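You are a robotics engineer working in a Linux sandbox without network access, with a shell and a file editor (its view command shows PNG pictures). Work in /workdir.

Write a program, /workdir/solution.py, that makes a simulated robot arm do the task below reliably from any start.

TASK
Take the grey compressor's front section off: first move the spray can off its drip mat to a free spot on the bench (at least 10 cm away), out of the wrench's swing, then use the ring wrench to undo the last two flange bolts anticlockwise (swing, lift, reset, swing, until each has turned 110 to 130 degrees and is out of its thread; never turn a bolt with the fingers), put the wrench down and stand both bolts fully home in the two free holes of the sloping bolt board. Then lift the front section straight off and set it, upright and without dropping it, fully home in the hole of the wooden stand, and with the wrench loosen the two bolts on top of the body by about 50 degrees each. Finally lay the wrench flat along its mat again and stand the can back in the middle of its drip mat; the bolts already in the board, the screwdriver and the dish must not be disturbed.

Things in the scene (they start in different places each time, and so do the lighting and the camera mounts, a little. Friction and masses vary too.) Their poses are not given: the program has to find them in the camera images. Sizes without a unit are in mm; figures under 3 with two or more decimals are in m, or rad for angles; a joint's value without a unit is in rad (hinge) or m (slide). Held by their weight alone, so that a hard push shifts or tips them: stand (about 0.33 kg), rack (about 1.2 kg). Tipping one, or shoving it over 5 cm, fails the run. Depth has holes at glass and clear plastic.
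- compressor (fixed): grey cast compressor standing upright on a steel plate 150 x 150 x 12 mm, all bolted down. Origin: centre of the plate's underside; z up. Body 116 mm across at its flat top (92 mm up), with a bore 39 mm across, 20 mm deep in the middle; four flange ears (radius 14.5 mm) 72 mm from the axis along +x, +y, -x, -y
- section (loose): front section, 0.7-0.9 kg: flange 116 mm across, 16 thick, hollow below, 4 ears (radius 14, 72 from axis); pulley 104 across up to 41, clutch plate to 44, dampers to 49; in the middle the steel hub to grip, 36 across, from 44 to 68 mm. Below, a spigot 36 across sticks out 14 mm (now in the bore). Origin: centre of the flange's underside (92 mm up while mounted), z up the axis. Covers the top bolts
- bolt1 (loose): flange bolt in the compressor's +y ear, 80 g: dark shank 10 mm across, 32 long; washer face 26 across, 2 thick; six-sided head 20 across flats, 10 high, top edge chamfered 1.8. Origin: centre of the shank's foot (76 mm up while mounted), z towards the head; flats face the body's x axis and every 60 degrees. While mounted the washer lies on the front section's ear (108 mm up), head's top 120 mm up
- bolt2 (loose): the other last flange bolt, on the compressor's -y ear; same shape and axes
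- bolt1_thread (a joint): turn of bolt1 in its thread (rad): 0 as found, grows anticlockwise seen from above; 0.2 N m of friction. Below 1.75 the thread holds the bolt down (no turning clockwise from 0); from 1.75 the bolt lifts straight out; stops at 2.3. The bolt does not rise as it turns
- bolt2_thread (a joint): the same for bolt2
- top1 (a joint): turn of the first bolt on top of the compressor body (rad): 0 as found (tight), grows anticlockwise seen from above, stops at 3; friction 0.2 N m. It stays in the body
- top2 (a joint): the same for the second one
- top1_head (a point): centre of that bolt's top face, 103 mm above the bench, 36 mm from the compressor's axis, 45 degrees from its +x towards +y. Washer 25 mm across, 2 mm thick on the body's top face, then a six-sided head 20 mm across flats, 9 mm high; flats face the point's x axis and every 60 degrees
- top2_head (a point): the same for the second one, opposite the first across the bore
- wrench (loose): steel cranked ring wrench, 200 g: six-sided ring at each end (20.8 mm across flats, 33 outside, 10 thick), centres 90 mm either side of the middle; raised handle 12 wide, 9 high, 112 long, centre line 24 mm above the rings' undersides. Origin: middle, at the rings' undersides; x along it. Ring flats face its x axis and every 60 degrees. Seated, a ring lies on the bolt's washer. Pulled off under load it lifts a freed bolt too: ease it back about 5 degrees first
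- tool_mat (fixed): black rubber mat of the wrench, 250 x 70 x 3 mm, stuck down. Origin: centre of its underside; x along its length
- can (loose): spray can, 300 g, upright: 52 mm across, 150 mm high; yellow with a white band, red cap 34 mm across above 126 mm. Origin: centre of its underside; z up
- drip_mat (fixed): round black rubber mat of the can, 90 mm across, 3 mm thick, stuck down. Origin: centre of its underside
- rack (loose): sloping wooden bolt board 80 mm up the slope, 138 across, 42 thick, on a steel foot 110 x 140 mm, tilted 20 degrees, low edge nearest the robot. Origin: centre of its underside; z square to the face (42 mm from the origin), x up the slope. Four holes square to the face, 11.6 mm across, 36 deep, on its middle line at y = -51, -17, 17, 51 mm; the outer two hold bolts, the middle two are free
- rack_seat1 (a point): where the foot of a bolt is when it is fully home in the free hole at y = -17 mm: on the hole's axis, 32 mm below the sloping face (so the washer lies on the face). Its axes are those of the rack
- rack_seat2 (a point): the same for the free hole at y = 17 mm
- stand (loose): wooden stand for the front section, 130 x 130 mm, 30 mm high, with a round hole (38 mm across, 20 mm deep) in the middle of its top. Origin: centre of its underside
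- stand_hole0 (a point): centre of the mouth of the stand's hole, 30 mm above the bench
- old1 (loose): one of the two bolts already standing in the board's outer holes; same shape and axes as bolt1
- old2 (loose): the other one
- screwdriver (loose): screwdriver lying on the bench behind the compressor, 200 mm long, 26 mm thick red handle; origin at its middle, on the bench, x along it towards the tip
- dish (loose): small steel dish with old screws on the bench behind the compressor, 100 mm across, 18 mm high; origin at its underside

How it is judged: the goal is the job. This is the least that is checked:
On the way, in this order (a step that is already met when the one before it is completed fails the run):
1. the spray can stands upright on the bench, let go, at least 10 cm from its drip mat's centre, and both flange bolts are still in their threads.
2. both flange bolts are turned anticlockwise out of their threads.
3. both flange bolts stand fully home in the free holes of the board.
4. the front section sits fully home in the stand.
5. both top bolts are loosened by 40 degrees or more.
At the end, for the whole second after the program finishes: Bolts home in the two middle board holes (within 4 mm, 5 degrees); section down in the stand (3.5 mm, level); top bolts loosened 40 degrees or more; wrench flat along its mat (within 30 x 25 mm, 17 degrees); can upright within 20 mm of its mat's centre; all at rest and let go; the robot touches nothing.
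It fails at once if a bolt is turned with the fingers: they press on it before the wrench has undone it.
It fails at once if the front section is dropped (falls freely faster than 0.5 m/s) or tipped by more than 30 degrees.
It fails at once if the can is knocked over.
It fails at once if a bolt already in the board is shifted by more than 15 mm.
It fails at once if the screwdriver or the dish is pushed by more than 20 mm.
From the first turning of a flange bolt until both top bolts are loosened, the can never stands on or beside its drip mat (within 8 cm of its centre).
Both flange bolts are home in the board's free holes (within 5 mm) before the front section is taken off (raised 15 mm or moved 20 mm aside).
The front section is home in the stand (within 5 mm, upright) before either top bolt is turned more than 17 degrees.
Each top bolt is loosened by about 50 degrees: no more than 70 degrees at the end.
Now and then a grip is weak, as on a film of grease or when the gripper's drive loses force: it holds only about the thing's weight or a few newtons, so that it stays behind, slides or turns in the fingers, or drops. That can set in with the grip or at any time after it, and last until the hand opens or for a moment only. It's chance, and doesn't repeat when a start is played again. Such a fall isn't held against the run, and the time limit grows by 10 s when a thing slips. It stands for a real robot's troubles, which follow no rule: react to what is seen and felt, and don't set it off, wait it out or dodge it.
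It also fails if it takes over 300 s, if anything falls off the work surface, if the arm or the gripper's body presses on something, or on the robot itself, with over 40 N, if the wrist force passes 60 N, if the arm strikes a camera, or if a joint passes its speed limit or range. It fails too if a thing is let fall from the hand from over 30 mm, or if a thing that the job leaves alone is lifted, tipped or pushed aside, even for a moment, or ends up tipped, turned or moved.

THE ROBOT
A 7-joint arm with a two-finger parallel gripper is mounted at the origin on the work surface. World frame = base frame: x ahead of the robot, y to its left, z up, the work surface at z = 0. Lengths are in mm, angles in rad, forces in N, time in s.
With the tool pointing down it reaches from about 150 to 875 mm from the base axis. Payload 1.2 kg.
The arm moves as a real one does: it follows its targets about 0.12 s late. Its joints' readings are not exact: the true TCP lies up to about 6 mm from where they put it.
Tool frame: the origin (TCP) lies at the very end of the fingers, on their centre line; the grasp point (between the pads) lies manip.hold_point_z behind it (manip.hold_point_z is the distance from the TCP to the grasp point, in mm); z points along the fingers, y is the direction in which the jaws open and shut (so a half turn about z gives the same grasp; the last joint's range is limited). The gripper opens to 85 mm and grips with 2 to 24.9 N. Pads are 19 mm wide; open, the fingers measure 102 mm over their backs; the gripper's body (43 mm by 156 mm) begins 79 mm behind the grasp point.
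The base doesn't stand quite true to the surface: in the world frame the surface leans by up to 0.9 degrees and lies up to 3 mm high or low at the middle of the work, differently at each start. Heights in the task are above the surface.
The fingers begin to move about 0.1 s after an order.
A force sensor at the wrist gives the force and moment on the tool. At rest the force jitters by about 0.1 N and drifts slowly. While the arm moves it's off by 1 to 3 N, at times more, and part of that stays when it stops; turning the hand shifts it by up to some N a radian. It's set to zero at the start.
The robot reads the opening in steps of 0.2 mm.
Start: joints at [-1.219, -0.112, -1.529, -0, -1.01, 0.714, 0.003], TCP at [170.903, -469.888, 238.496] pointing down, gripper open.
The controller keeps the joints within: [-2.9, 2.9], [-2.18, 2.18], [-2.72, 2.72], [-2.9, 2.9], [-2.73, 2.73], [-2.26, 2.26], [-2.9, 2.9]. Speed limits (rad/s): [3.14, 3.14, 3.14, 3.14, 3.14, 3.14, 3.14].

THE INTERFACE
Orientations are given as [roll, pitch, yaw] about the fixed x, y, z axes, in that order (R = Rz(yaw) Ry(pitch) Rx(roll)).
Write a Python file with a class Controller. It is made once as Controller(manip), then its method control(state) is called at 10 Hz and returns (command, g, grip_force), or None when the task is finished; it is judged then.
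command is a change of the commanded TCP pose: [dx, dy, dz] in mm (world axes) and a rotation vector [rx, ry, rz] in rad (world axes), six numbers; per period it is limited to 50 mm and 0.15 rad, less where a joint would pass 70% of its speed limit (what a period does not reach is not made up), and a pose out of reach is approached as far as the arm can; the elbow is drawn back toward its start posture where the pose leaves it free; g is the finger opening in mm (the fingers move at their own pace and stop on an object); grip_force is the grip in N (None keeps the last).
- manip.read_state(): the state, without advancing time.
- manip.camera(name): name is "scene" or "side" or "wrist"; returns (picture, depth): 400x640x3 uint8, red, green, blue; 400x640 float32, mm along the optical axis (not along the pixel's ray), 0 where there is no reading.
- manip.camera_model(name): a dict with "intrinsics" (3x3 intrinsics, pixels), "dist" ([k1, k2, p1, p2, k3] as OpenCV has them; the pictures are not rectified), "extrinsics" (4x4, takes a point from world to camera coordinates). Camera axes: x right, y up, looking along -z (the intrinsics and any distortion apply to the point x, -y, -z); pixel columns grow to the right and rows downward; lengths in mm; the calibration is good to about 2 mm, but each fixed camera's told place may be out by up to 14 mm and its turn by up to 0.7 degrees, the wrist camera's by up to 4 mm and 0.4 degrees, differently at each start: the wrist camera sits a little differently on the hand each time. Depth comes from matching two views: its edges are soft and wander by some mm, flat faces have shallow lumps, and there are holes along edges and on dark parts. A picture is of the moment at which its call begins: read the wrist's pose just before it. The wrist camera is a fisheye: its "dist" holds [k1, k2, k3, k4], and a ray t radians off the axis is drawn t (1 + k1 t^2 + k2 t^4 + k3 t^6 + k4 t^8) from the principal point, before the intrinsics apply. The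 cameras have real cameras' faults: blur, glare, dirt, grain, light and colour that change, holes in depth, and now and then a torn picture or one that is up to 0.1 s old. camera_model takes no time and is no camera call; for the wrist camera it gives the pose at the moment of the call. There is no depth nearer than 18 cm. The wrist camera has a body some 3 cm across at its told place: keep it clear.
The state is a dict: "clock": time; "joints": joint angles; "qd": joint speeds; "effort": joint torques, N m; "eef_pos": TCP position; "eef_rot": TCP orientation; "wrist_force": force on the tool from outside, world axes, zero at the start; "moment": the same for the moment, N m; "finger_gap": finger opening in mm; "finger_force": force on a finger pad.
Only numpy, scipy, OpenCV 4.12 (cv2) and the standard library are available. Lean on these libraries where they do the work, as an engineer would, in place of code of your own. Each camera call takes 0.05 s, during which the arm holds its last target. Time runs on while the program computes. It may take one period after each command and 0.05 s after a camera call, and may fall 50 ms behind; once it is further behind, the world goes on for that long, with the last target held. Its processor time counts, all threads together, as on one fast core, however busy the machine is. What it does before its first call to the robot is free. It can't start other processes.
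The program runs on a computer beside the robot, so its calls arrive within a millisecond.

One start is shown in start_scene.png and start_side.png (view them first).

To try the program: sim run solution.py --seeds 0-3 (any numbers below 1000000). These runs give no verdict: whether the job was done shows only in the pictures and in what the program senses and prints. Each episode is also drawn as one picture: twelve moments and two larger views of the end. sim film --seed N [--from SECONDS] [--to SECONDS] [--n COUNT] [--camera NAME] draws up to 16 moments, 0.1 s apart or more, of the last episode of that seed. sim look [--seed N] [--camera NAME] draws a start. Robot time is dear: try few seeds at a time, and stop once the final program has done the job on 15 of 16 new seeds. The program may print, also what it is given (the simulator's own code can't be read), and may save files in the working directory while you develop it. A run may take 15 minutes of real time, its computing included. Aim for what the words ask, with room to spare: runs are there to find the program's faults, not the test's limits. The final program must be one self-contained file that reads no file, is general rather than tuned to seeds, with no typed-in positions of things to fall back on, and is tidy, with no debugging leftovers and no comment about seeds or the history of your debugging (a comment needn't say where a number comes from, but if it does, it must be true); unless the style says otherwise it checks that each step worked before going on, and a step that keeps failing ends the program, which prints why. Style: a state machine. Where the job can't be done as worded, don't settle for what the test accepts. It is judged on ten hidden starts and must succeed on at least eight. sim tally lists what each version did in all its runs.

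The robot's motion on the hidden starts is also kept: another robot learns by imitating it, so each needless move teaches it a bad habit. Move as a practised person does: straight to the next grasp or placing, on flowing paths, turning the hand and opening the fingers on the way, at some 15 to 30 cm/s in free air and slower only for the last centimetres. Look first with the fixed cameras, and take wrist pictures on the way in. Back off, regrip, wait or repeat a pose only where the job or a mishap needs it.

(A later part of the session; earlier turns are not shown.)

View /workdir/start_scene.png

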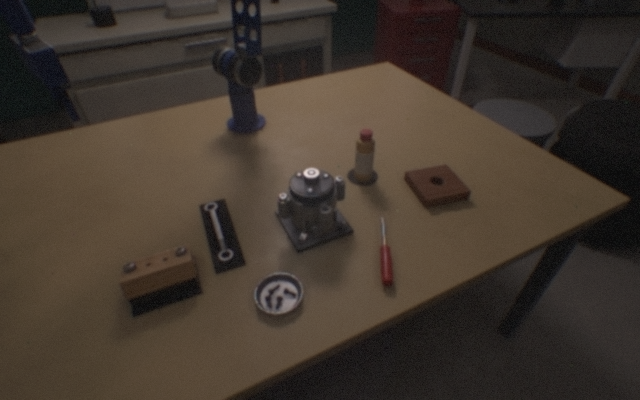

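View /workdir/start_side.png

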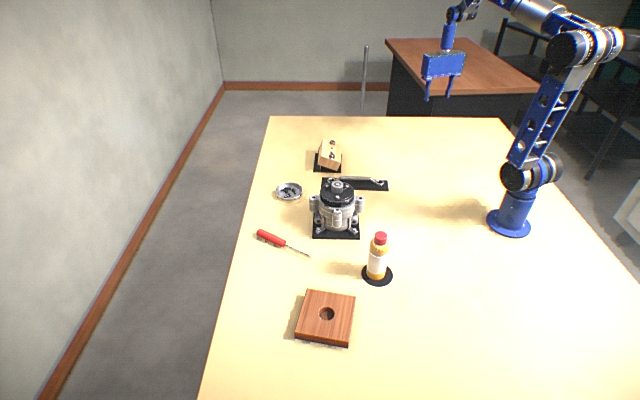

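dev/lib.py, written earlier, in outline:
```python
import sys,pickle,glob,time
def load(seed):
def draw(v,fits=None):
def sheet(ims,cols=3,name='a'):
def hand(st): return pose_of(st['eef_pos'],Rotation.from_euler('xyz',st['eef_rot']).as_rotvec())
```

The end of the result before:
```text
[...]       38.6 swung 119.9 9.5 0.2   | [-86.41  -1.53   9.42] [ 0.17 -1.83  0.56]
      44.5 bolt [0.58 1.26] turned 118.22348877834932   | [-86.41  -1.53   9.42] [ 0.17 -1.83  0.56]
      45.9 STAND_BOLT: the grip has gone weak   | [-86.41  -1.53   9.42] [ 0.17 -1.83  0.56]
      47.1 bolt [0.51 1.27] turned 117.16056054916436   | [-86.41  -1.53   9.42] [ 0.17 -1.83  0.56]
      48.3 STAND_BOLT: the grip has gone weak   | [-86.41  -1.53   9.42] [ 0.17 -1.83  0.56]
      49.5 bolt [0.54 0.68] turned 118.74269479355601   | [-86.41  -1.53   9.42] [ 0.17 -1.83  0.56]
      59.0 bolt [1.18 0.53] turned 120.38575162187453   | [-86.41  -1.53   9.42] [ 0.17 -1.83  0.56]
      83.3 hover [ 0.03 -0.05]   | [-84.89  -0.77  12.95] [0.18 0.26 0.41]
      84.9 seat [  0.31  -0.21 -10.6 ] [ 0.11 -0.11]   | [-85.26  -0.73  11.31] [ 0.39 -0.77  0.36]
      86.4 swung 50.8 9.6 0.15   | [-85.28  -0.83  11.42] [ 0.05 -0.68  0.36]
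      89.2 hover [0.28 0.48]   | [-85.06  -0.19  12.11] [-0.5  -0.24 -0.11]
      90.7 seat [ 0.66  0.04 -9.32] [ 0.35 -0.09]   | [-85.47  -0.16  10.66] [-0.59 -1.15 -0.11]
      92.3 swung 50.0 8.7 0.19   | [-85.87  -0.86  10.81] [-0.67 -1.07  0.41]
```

```bash
cd /workdir; python3 dev/lib.py tr 10 24.2 27.6; echo; python3 dev/lib.py tr 10 30.4 32; echo;  python3 dev/lib.py tr 7 31.7 36.4;echo; python3 dev/lib.py tr 7 52.9 56
```

```bash
cd /workdir; cat > dev/t9.py <<'E'
from lib import *
V,S,P=load(sys.argv[1]);a,b=map(float,sys.argv[2:4])
sheet([cv2.putText(cv2.resize(draw(v)[110:400,200:410],None,fx=2,fy=2,interpolation=cv2.INTER_CUBIC),'%.1f'%v.t,(5,20),0,.7,(0,255,255),2) for v in V if a<=v.t<=b][:10],5)
E
python3 dev/t9.py 7 19.5 35.2
```

View /workdir/pics/a.png

```text
24.24 573.3 142.4 133.4 h-67.8 |e   0.0  -0.2   2.7 |r  -0.0   0.0  -0.0 |F   0.1  -0.3  -2.0 |M  -0.01  -0.04  -0.01 |11.8 24.9
24.34 573.2 142.5 131.0 h-67.8 |e  -0.0  -0.2   2.0 |r  -0.0   0.0  -0.0 |F   0.3  -0.2  -1.7 |M  -0.00  -0.04  -0.00 |11.8 24.9
24.44 573.2 142.5 129.2 h-67.8 |e   0.0  -0.2   1.3 |r  -0.0   0.0  -0.0 |F  -0.1  -0.2  -1.8 |M   0.01  -0.05  -0.01 |11.8 24.9
24.54 573.3 142.6 128.0 h-67.8 |e   0.0  -0.1   1.2 |r  -0.0   0.0  -0.0 |F   0.1  -0.1  -2.0 |M  -0.01  -0.04  -0.01 |11.8 24.9
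24.64 573.3 142.6 126.9 h-67.8 |e   0.1  -0.0   1.2 |r  -0.0  -0.0  -0.0 |F   0.1   0.1  -1.7 |M  -0.01  -0.05  -0.03 |11.8 24.9
24.74 573.3 142.7 125.9 h-67.8 |e   0.0  -0.0   1.2 |r  -0.0  -0.0  -0.0 |F   0.3  -0.1  -1.8 |M  -0.00  -0.05  -0.01 |11.8 24.9
24.84 573.3 142.8 124.8 h-67.8 |e  -0.1   0.0   1.3 |r   0.0   0.0  -0.0 |F  -0.0  -0.0  -1.8 |M  -0.00  -0.04  -0.02 |11.8 24.9
24.94 573.2 142.9 123.7 h-67.8 |e  -0.1  -0.0   1.3 |r  -0.0   0.0   0.0 |F   0.0  -0.3  -1.7 |M  -0.00  -0.02  -0.01 |11.8 24.9
25.04 573.2 143.1 122.6 h-67.7 |e  -0.2  -0.0   1.3 |r  -0.0   0.0   0.0 |F  -0.0  -0.3  -1.5 |M   0.00   0.01  -0.02 |11.8 24.9
25.19 572.8 143.1 121.6 h-67.6 |e  -0.1   0.9  -1.8 |r  -0.0   0.0  -0.6 |F  -0.3  -0.3  -2.2 |M  -0.01   0.04  -0.01 |11.8 24.9
25.29 571.6 142.8 121.2 h-66.7 |e  -0.3   3.1  -1.9 |r  -0.1   0.1  -1.9 |F  -0.2   0.2  -1.9 |M  -0.01   0.01  -0.03 |11.8 24.9
25.39 568.5 142.0 120.6 h-64.5 |e  -0.8   5.1  -2.3 |r  -0.1   0.1  -3.3 |F   0.1  -0.0  -2.2 |M  -0.01  -0.06  -0.05 |11.8 24.9
25.49 564.5 140.2 120.4 h-61.3 |e  -1.1   7.6  -2.2 |r   0.0   0.1  -4.6 |F   0.2  -0.2  -0.8 |M  -0.02  -0.03  -0.10 |11.8 24.9
25.59 559.5 137.3 120.5 h-57.1 |e  -1.2  10.0  -2.3 |r   0.2   0.1  -5.7 |F  -0.2   0.4  -1.6 |M   0.06   0.03  -0.22 |11.8 24.9
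25.69 553.1 132.9 120.6 h-51.9 |e  -1.3  11.2  -2.1 |r   0.2   0.1  -6.5 |F  -0.6  -0.3  -1.7 |M   0.06   0.03  -0.21 |11.8 24.9
25.79 546.3 127.2 120.6 h-46.1 |e  -1.3  12.1  -2.1 |r   0.3   0.1  -7.0 |F  -0.2  -0.0  -1.0 |M   0.06   0.04  -0.22 |11.8 24.9
25.89 539.7 120.3 120.6 h-39.8 |e  -1.2  12.6  -2.1 |r   0.3   0.1  -7.3 |F   0.3  -0.1  -1.2 |M   0.03   0.07  -0.23 |11.8 24.9
25.99 533.7 112.4 120.7 h-33.3 |e  -1.2  12.7  -2.0 |r   0.3   0.2  -7.4 |F   0.1   0.4  -1.7 |M   0.05   0.07  -0.22 |11.8 24.9
26.09 528.5 103.8 120.7 h-26.8 |e  -1.1  12.4  -1.8 |r   0.3   0.2  -7.3 |F  -0.5   0.3  -1.5 |M   0.05   0.06  -0.24 |11.8 24.9
26.19 524.5  95.0 120.7 h-20.5 |e  -0.9  11.7  -1.8 |r   0.2   0.2  -6.9 |F  -0.4  -0.2  -1.2 |M   0.06   0.04  -0.22 |11.8 24.9
26.29 521.6  86.4 120.6 h-14.5 |e  -0.8  10.8  -1.8 |r   0.2   0.2  -6.3 |F  -1.0  -0.1  -1.1 |M   0.06   0.03  -0.22 |11.8 24.9
26.39 519.8  78.4 120.6 h-9.2 |e  -0.6   9.4  -1.8 |r   0.2   0.2  -5.5 |F  -0.3  -0.4  -1.6 |M   0.06   0.03  -0.21 |11.8 24.9
26.49 518.9  71.4 120.6 h-4.7 |e  -0.5   7.6  -1.7 |r   0.2   0.3  -4.4 |F  -0.5  -0.0  -1.8 |M   0.08   0.03  -0.21 |11.8 24.9
26.59 518.5  65.8 120.5 h-1.1 |e  -0.4   5.5  -1.7 |r   0.2   0.3  -3.2 |F  -0.1  -0.1  -2.0 |M   0.10   0.03  -0.18 |11.8 24.9
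26.69 518.4  62.1 120.4 h1.2 |e  -0.3   3.0  -1.8 |r   0.1   0.3  -1.7 |F  -0.2   0.0  -1.5 |M   0.11   0.03  -0.15 |11.8 24.9
26.79 518.4  60.4 120.5 h2.3 |e  -0.3   1.3  -1.7 |r   0.1   0.2  -0.5 |F   0.0   0.4  -2.0 |M   0.12   0.01  -0.16 |11.8 24.9
26.94 518.7  60.1 121.0 h2.7 |e  -0.1   0.4  -1.2 |r   0.0   0.1   0.3 |F  -0.5  -0.1  -2.2 |M   0.06   0.01  -0.17 |11.8 24.9
27.04 518.9  60.4 121.3 h2.3 |e  -0.0  -1.0  -0.8 |r  -0.0   0.0   1.0 |F  -0.4   0.2  -2.3 |M   0.10   0.02  -0.14 |11.8 24.9
27.14 518.9  61.1 121.4 h1.3 |e  -0.2  -3.2  -0.8 |r  -0.1   0.0   1.9 |F  -0.1   0.0  -2.1 |M   0.10   0.03  -0.03 |11.8 24.9
27.24 518.7  63.4 121.4 h-0.4 |e  -0.3  -4.1  -0.8 |r  -0.1  -0.0   2.3 |F  -0.3   0.1  -2.4 |M   0.09   0.02  -0.02 |11.8 24.9
27.34 518.7  66.2 121.4 h-2.3 |e  -0.2  -3.7  -1.3 |r  -0.1  -0.1   2.0 |F   0.1   0.0  -2.0 |M   0.08  -0.03  -0.02 |11.8 24.9
27.44 518.4  68.3 121.5 h-3.8 |e  -0.5  -2.7  -3.1 |r  -0.1  -0.1   1.2 |F   0.5   0.3  -1.9 |M   0.06  -0.12  -0.00 |11.8 24.9
27.54 518.0  69.7 122.8 h-4.7 |e  -0.8  -1.6  -5.1 |r  -0.1   0.1   0.5 |F   0.3  -0.3  -2.0 |M   0.04  -0.08  -0.02 |11.8 24.9

30.44 500.2 -65.5 138.5 h-8.7 |e   0.2   1.3   2.0 |r   0.0  -0.1   0.1 |F  -0.1  -0.3  -2.2 |M   0.01  -0.09  -0.00 |11.8 24.9
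30.54 499.8 -65.1 137.0 h-8.6 |e   0.1   1.8   1.2 |r   0.0  -0.0   0.2 |F   0.4   0.0  -2.1 |M   0.01  -0.09  -0.01 |11.8 24.9
30.64 499.6 -65.6 136.2 h-8.7 |e  -0.0   1.5   0.8 |r  -0.0  -0.0   0.1 |F   0.2  -0.3  -2.1 |M   0.01  -0.11  -0.00 |11.8 24.9
30.74 499.5 -66.1 135.5 h-8.7 |e  -0.0   0.9   0.7 |r   0.0  -0.0   0.1 |F  -0.0  -0.2  -1.8 |M   0.03  -0.10  -0.01 |11.8 24.9
30.84 499.5 -66.5 134.7 h-8.7 |e   0.1   0.2   2.1 |r  -0.0  -0.0   0.1 |F   0.2  -0.1  -1.6 |M   0.02  -0.10  -0.00 |11.8 24.9
30.94 499.2 -66.5 132.9 h-8.8 |e   0.1  -0.1   2.4 |r  -0.0  -0.0   0.0 |F   0.2  -0.1  -1.9 |M   0.03  -0.09  -0.01 |11.8 24.9
31.04 498.9 -66.5 130.7 h-8.8 |e  -0.0  -0.2   2.4 |r  -0.0   0.0   0.0 |F   0.4  -0.1  -1.9 |M   0.03  -0.11  -0.01 |11.8 24.9
31.14 498.6 -66.4 128.6 h-8.8 |e  -0.0  -0.3   1.9 |r  -0.0   0.0   0.0 |F   0.4   0.0  -2.0 |M   0.02  -0.10  -0.01 |11.8 24.9
31.24 498.6 -66.4 126.9 h-8.8 |e   0.1  -0.3   1.3 |r  -0.0  -0.0  -0.0 |F   0.3  -0.3  -2.1 |M   0.02  -0.12  -0.00 |11.8 24.9
31.34 498.5 -66.4 125.7 h-8.8 |e   0.2  -0.3   1.3 |r  -0.0  -0.0  -0.0 |F   0.4  -0.1  -1.7 |M   0.02  -0.12   0.00 |11.8 24.9
31.44 498.3 -66.4 124.7 h-8.8 |e   0.1  -0.3   1.3 |r  -0.0  -0.0  -0.0 |F   0.4  -0.3  -1.8 |M   0.03  -0.11  -0.00 |11.8 24.9
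31.54 498.0 -66.4 123.6 h-8.8 |e  -0.1  -0.3   1.2 |r  -0.0   0.0  -0.0 |F  -0.0  -0.5  -1.8 |M   0.03  -0.10   0.00 |11.8 24.9
31.64 497.9 -66.3 122.4 h-8.8 |e  -0.0  -0.3   1.2 |r  -0.0   0.0  -0.0 |F   0.1  -0.1  -1.7 |M   0.02  -0.10  -0.01 |11.8 24.9
31.74 497.8 -66.3 121.3 h-8.8 |e  -0.1  -0.3   1.2 |r  -0.0   0.0  -0.0 |F   0.1  -0.1  -1.6 |M   0.03  -0.08   0.00 |11.8 24.9
31.84 497.5 -66.3 120.2 h-8.8 |e  -0.2  -0.3   1.2 |r  -0.0   0.0  -0.0 |F   0.2  -0.0  -1.7 |M   0.02  -0.07  -0.00 |11.8 24.9

31.72 489.5 -46.6 149.1 h-6.8 |e  -0.5  -3.8   6.1 |r  -0.2   0.1  -0.3 |F  -0.5  -1.0  -2.3 |M  -0.09   0.01  -0.00 |11.8 24.9
31.82 490.0 -43.7 145.1 h-6.5 |e  -0.3  -0.9   3.7 |r   0.0  -0.1  -0.1 |F  -0.4   0.5  -2.3 |M   0.09  -0.01  -0.00 |11.8 24.9
31.97 490.6 -42.1 142.6 h-6.3 |e   0.0   1.9   3.4 |r   0.0  -0.2   0.1 |F  -0.3  -0.1  -2.2 |M   0.00  -0.01   0.00 |11.8 24.9
32.07 490.6 -42.3 140.5 h-6.2 |e   0.3   2.4   3.0 |r   0.0  -0.1   0.2 |F  -0.6  -0.2  -2.0 |M   0.01   0.01   0.01 |11.8 24.9
32.17 490.2 -43.1 138.3 h-6.2 |e   0.1   1.9   1.9 |r   0.0  -0.1   0.2 |F  -0.7   0.0  -2.5 |M  -0.02  -0.02  -0.01 |11.8 24.9
32.27 490.0 -43.7 136.9 h-6.3 |e  -0.0   1.2   1.1 |r   0.0  -0.0   0.1 |F  -0.5   0.0  -2.4 |M  -0.00  -0.01  -0.00 |11.8 24.9
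32.37 490.1 -44.1 135.8 h-6.3 |e   0.1   0.4   2.2 |r   0.0  -0.0   0.1 |F  -0.7   0.0  -2.1 |M   0.00  -0.02  -0.00 |11.8 24.9
32.47 490.0 -44.2 133.9 h-6.3 |e   0.1   0.0   2.5 |r   0.0  -0.0   0.1 |F  -0.4   0.4  -2.3 |M  -0.00  -0.00   0.00 |11.8 24.9
32.57 490.0 -44.2 131.7 h-6.3 |e   0.2  -0.2   2.4 |r   0.0  -0.0   0.1 |F  -0.7   0.1  -2.4 |M   0.02  -0.02  -0.01 |11.8 24.9
32.67 490.0 -44.2 129.5 h-6.3 |e   0.2  -0.2   2.4 |r   0.0  -0.0   0.1 |F  -0.3  -0.0  -1.8 |M   0.01  -0.05  -0.01 |11.8 24.9
32.77 489.8 -44.2 127.6 h-6.3 |e   0.1  -0.3   1.7 |r   0.0  -0.0   0.1 |F  -0.9  -0.0  -1.3 |M  -0.00  -0.07   0.02 |11.8 24.9
32.87 490.4 -44.2 126.9 h-6.3 |e   0.7  -0.3   2.0 |r   0.0  -0.1   0.1 |F  -1.0   0.0  -0.2 |M   0.01  -0.11   0.00 |11.8 24.9
32.97 490.3 -44.2 126.5 h-6.3 |e   0.6  -0.3  -0.4 |r   0.0  -0.1   0.1 |F  -1.2   0.2   0.6 |M   0.02  -0.11   0.00 |11.8 24.9
33.12 490.3 -44.2 126.5 h-6.4 |e   0.6  -0.3  -1.6 |r   0.1  -0.2   0.1 |F  -0.9   0.2   0.3 |M   0.07  -0.20   0.01 |11.8 24.9
33.22 489.9 -44.2 126.8 h-6.5 |e   0.2  -0.4  -4.9 |r   0.1  -0.4   0.2 |F   0.1   0.3  -0.1 |M   0.09  -0.38   0.01 |11.8 24.9
33.32 489.2 -43.9 129.4 h-6.7 |e  -0.5  -0.3  -7.1 |r   0.2  -0.4   0.3 |F   1.4   0.3  -2.5 |M   0.11  -0.32   0.04 |11.8 24.9
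33.42 488.4 -43.8 133.5 h-7.0 |e  -1.3  -0.3  -6.7 |r   0.2  -0.2   0.2 |F   1.0   0.5  -3.0 |M   0.09  -0.20   0.03 |11.8 24.9
33.52 488.5 -43.7 137.6 h-7.2 |e  -1.3  -0.2  -3.7 |r   0.1   0.0   0.1 |F   0.2  -0.2  -2.4 |M   0.07  -0.10   0.02 |11.8 24.9
33.67 489.2 -43.7 140.1 h-7.3 |e  -3.1  -1.1  -0.1 |r  -0.0   0.2  -0.0 |F  -0.6  -0.3  -2.3 |M   0.01  -0.03   0.00 |11.8 24.9
33.77 490.5 -43.3 139.5 h-7.3 |e  -1.8  -0.7   0.0 |r  -0.0   0.2  -0.0 |F  -0.3  -0.1  -2.5 |M   0.02  -0.06  -0.00 |11.8 24.9
33.87 491.1 -43.0 139.1 h-7.3 |e  -1.2  -0.2   0.1 |r  -0.0   0.2   0.0 |F  -0.6  -0.0  -2.1 |M   0.05  -0.04   0.00 |11.8 24.9
33.97 491.7 -43.0 139.0 h-7.3 |e  -0.2   0.1   2.2 |r  -0.0   0.1   0.0 |F  -0.8   0.1  -2.3 |M   0.06  -0.00   0.02 |11.8 24.9
34.07 493.2 -43.1 139.0 h-7.3 |e   1.7   0.3   4.5 |r  -0.0  -0.2   0.0 |F  -0.9   0.2  -1.7 |M   0.08   0.00   0.02 |11.8 24.9
34.17 493.5 -43.1 137.5 h-7.3 |e   2.8   0.4   5.3 |r  -0.0  -0.3   0.0 |F  -1.3   0.0   0.5 |M   0.06  -0.06   0.04 |11.8 24.9
34.27 492.6 -43.1 134.8 h-7.3 |e   2.5   0.4   4.7 |r  -0.0  -0.2   0.0 |F  -1.2   0.0   1.3 |M   0.05  -0.08   0.02 |11.8 24.9
34.37 491.8 -43.0 132.5 h-7.3 |e   1.8   0.4  -2.3 |r  -0.0  -0.2   0.0 |F  -0.9   0.0   0.3 |M   0.06  -0.19   0.01 |11.8 24.9
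34.52 490.3 -42.9 133.0 h-7.3 |e   0.2  -0.1  -2.2 |r  -0.0   0.1   0.3 |F  -0.5  -0.0  -1.2 |M   0.05  -0.09   0.02 |11.8 24.9
34.62 489.4 -42.7 133.3 h-7.7 |e  -0.9  -1.6  -3.1 |r  -0.1   0.4   0.9 |F  -0.3   0.3  -2.4 |M   0.07  -0.02   0.03 |11.8 24.9
34.72 489.4 -41.7 134.9 h-8.8 |e  -1.3  -3.4  -3.5 |r  -0.1   0.6   1.6 |F  -0.3   0.1  -2.4 |M  -0.00   0.01  -0.00 |11.8 24.9
34.82 490.7 -39.4 137.3 h-10.4 |e  -0.6  -3.8  -2.9 |r  -0.1   0.5   1.8 |F  -0.6  -0.4  -2.6 |M  -0.00  -0.02   0.00 |11.8 24.9
34.92 491.8 -36.9 139.6 h-12.1 |e  -0.1  -2.8  -1.7 |r  -0.1   0.3   1.1 |F   0.0   0.0  -2.5 |M   0.02  -0.04  -0.01 |11.8 24.9
35.02 492.3 -35.1 141.1 h-13.3 |e  -0.0  -1.4  -0.5 |r  -0.0   0.2   0.3 |F  -0.3   0.2  -2.5 |M   0.02  -0.03   0.01 |11.8 24.9
35.17 492.3 -34.2 141.2 h-13.7 |e   2.6   0.3   1.9 |r  -0.0  -0.0  -0.1 |F   0.0  -0.3  -2.4 |M   0.02  -0.04  -0.00 |11.8 24.9
35.27 490.2 -34.0 139.6 h-13.7 |e   0.8   0.1   2.4 |r  -0.0   0.0  -0.1 |F  -0.7  -0.3  -2.7 |M   0.01   0.02   0.00 |11.8 24.9
35.37 489.3 -34.0 137.4 h-13.7 |e  -0.5  -0.2   2.4 |r  -0.0   0.0  -0.1 |F  -0.1  -0.3  -2.4 |M   0.01  -0.01  -0.00 |11.8 24.9
35.47 489.3 -33.9 135.9 h-13.6 |e  -1.0  -0.2   2.9 |r   0.0  -0.0  -0.1 |F  -0.3  -0.3  -2.4 |M   0.00  -0.02   0.01 |11.8 24.9
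35.57 490.3 -34.0 134.9 h-13.6 |e  -0.2   0.0   3.2 |r   0.0  -0.2  -0.1 |F  -0.4  -0.1  -2.3 |M   0.00  -0.02   0.00 |11.8 24.9
35.67 490.5 -34.0 133.1 h-13.6 |e   0.2   0.1   3.7 |r   0.0  -0.2  -0.0 |F  -0.6  -0.1  -2.1 |M  -0.00  -0.02  -0.01 |11.8 24.9
35.77 490.4 -34.0 130.7 h-13.1 |e   0.4   0.2   3.5 |r   0.0  -0.1   0.4 |F  -0.5  -0.1  -2.0 |M  -0.01  -0.02   0.02 |11.8 24.9
35.87 490.4 -33.9 128.2 h-13.2 |e   0.5   0.6   3.1 |r   0.0  -0.1   0.3 |F  -0.1   0.1  -2.0 |M   0.05  -0.06   0.03 |11.8 24.9
35.97 490.2 -33.9 125.7 h-13.3 |e   0.4   0.7   2.9 |r   0.0  -0.1   0.3 |F  -0.4   0.3  -2.4 |M   0.08  -0.09   0.04 |11.8 24.9
36.07 490.1 -33.8 123.5 h-13.3 |e   0.3   0.5   2.2 |r   0.0  -0.1   0.2 |F  -0.2   0.4  -1.8 |M   0.10  -0.10   0.05 |11.8 24.9
36.17 489.9 -33.7 122.4 h-13.4 |e   0.1   0.5   2.2 |r   0.0  -0.1   0.2 |F  -1.1   0.5   0.8 |M   0.15  -0.08   0.08 |11.8 24.9
36.27 489.9 -33.7 122.0 h-13.4 |e   0.1   0.5  -0.4 |r   0.0  -0.1   0.1 |F  -1.6   0.7   1.6 |M   0.18  -0.04   0.09 |11.8 24.9

52.97 488.3 -44.9 127.5 h-6.5 |e   0.0  -0.6   2.6 |r  -0.0  -0.0  -0.1 |F  -0.8  -0.2  -2.3 |M  -0.01   0.12  -0.01 |11.8 24.9
53.07 488.6 -44.9 125.3 h-6.5 |e  -0.0  -0.5   2.2 |r  -0.0  -0.0  -0.1 |F  -0.9   0.1  -2.4 |M  -0.01   0.11   0.01 |11.8 24.9
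53.17 488.8 -45.0 123.4 h-6.5 |e  -0.0  -0.5   1.4 |r  -0.0  -0.0   0.0 |F  -0.9  -0.1  -2.4 |M  -0.01   0.10  -0.01 |11.8 24.9
53.27 488.9 -44.9 122.1 h-6.5 |e  -0.0  -0.4   1.2 |r  -0.0   0.0   0.0 |F  -0.8  -0.1  -2.2 |M  -0.01   0.11   0.00 |11.8 24.9
53.37 489.1 -44.8 121.0 h-6.5 |e   0.0  -0.3   1.2 |r  -0.0  -0.0   0.0 |F  -0.5  -0.1  -2.1 |M   0.01   0.12   0.00 |11.8 24.9
53.47 489.3 -44.6 119.9 h-6.5 |e   0.0  -0.1   1.2 |r  -0.0  -0.0   0.0 |F  -0.8  -0.1  -2.3 |M   0.00   0.12  -0.01 |11.8 24.9
53.57 489.4 -44.6 118.8 h-6.5 |e  -0.0  -0.1   1.2 |r  -0.0   0.0   0.0 |F  -0.7  -0.2  -2.0 |M  -0.02   0.11   0.00 |11.8 24.9
53.67 489.5 -44.5 118.0 h-6.5 |e   0.1  -0.0   1.4 |r  -0.0  -0.0  -0.0 |F  -1.3  -0.2  -0.9 |M  -0.01   0.10  -0.00 |11.8 24.9
53.77 489.6 -44.5 117.3 h-6.5 |e   0.0   0.0   1.8 |r  -0.0  -0.0  -0.1 |F  -2.1  -0.3   0.5 |M   0.00   0.15  -0.01 |11.8 24.9
53.87 489.5 -44.5 116.9 h-6.5 |e  -0.1   0.0  -0.4 |r   0.0   0.0  -0.1 |F  -2.4   0.1   1.5 |M  -0.01   0.18  -0.01 |11.8 24.9
54.02 489.5 -44.5 116.9 h-6.5 |e   1.2   1.4  -0.9 |r  -0.1   0.0  -0.8 |F  -2.4   0.3   1.4 |M   0.01   0.18  -0.01 |11.8 24.9
54.12 489.4 -45.7 117.0 h-5.6 |e   1.1   3.5  -1.5 |r  -0.2  -0.0  -2.1 |F  -1.9  -0.1   0.8 |M   0.00   0.10  -0.02 |11.8 24.9
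54.22 489.1 -48.8 117.2 h-3.5 |e   1.0   5.6  -1.8 |r  -0.4  -0.0  -3.5 |F  -1.4   0.5  -0.1 |M  -0.01   0.04  -0.05 |11.8 24.9
54.32 488.9 -53.6 117.3 h-0.3 |e   0.8   7.6  -1.9 |r  -0.5  -0.1  -4.8 |F  -0.7   0.4  -0.5 |M   0.06  -0.07  -0.09 |11.8 24.9
54.42 488.9 -59.6 116.9 h4.0 |e   0.5   9.6  -2.4 |r  -0.6  -0.2  -5.9 |F  -0.1   1.9  -0.0 |M   0.17  -0.12  -0.19 |11.8 25.0
54.52 489.9 -67.4 116.9 h9.2 |e   0.5  10.6  -2.7 |r  -0.7  -0.2  -6.7 |F  -0.4   1.0  -0.1 |M   0.14  -0.13  -0.18 |11.8 25.0
54.62 491.8 -76.1 116.9 h15.0 |e   0.5  11.3  -2.5 |r  -0.8  -0.2  -7.3 |F  -0.2   1.1  -0.2 |M   0.13  -0.17  -0.18 |11.8 25.0
54.72 494.8 -85.1 116.9 h21.3 |e   0.5  11.6  -2.4 |r  -0.9  -0.2  -7.6 |F  -0.1   0.5  -0.5 |M   0.12  -0.19  -0.20 |11.8 25.0
54.82 498.9 -94.1 116.8 h27.8 |e   0.5  11.6  -2.3 |r  -0.9  -0.1  -7.7 |F   0.1  -0.1  -0.6 |M   0.10  -0.21  -0.21 |11.8 25.0
54.92 503.9 -102.6 116.7 h34.3 |e   0.5  11.2  -2.3 |r  -0.9  -0.1  -7.6 |F  -0.6   1.0   0.0 |M   0.10  -0.21  -0.21 |11.8 25.0
55.02 509.8 -110.2 116.7 h40.7 |e   0.6  10.4  -2.2 |r  -0.9  -0.1  -7.2 |F  -1.0   0.4   0.3 |M   0.08  -0.23  -0.20 |11.8 25.0
55.12 516.1 -116.8 116.7 h46.7 |e   0.6   9.3  -2.2 |r  -0.9  -0.1  -6.6 |F   0.2   0.4   0.0 |M   0.06  -0.25  -0.21 |11.8 25.0
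55.22 522.2 -122.1 116.6 h52.0 |e   0.7   7.8  -2.2 |r  -0.8  -0.1  -5.8 |F   0.1   0.7   0.7 |M   0.05  -0.26  -0.20 |11.8 25.0
55.32 527.9 -126.2 116.6 h56.6 |e   0.7   6.1  -2.2 |r  -0.7  -0.0  -4.8 |F  -0.1   0.4   1.2 |M   0.04  -0.27  -0.22 |11.8 25.0
55.42 532.4 -129.1 116.6 h60.2 |e   0.8   4.0  -2.3 |r  -0.6  -0.0  -3.5 |F   0.1   0.8   0.3 |M   0.04  -0.28  -0.21 |11.8 25.0
55.52 535.6 -130.8 116.6 h62.5 |e   0.8   1.6  -2.3 |r  -0.4  -0.0  -1.9 |F   0.4   0.6   0.7 |M   0.04  -0.28  -0.19 |11.8 25.0
55.62 537.0 -131.5 116.9 h63.7 |e   0.9  -0.0  -2.0 |r  -0.3  -0.1  -0.7 |F   0.7   0.1  -0.5 |M  -0.09  -0.32  -0.25 |11.8 25.0
55.77 537.4 -131.7 117.3 h64.1 |e   0.1  -0.5   0.4 |r   0.1  -0.0   0.4 |F   0.9  -0.1  -1.0 |M  -0.16  -0.32  -0.28 |11.8 25.0
55.87 537.3 -131.6 117.2 h63.8 |e   0.0  -0.9   0.3 |r   0.1  -0.0   0.4 |F   0.5   0.5  -0.9 |M   0.02  -0.29  -0.20 |11.8 25.0
55.97 537.0 -131.5 117.1 h63.3 |e  -0.1  -2.0   0.2 |r   0.2  -0.0   0.9 |F   0.8   0.9  -0.6 |M   0.06  -0.30  -0.11 |11.8 24.9
```

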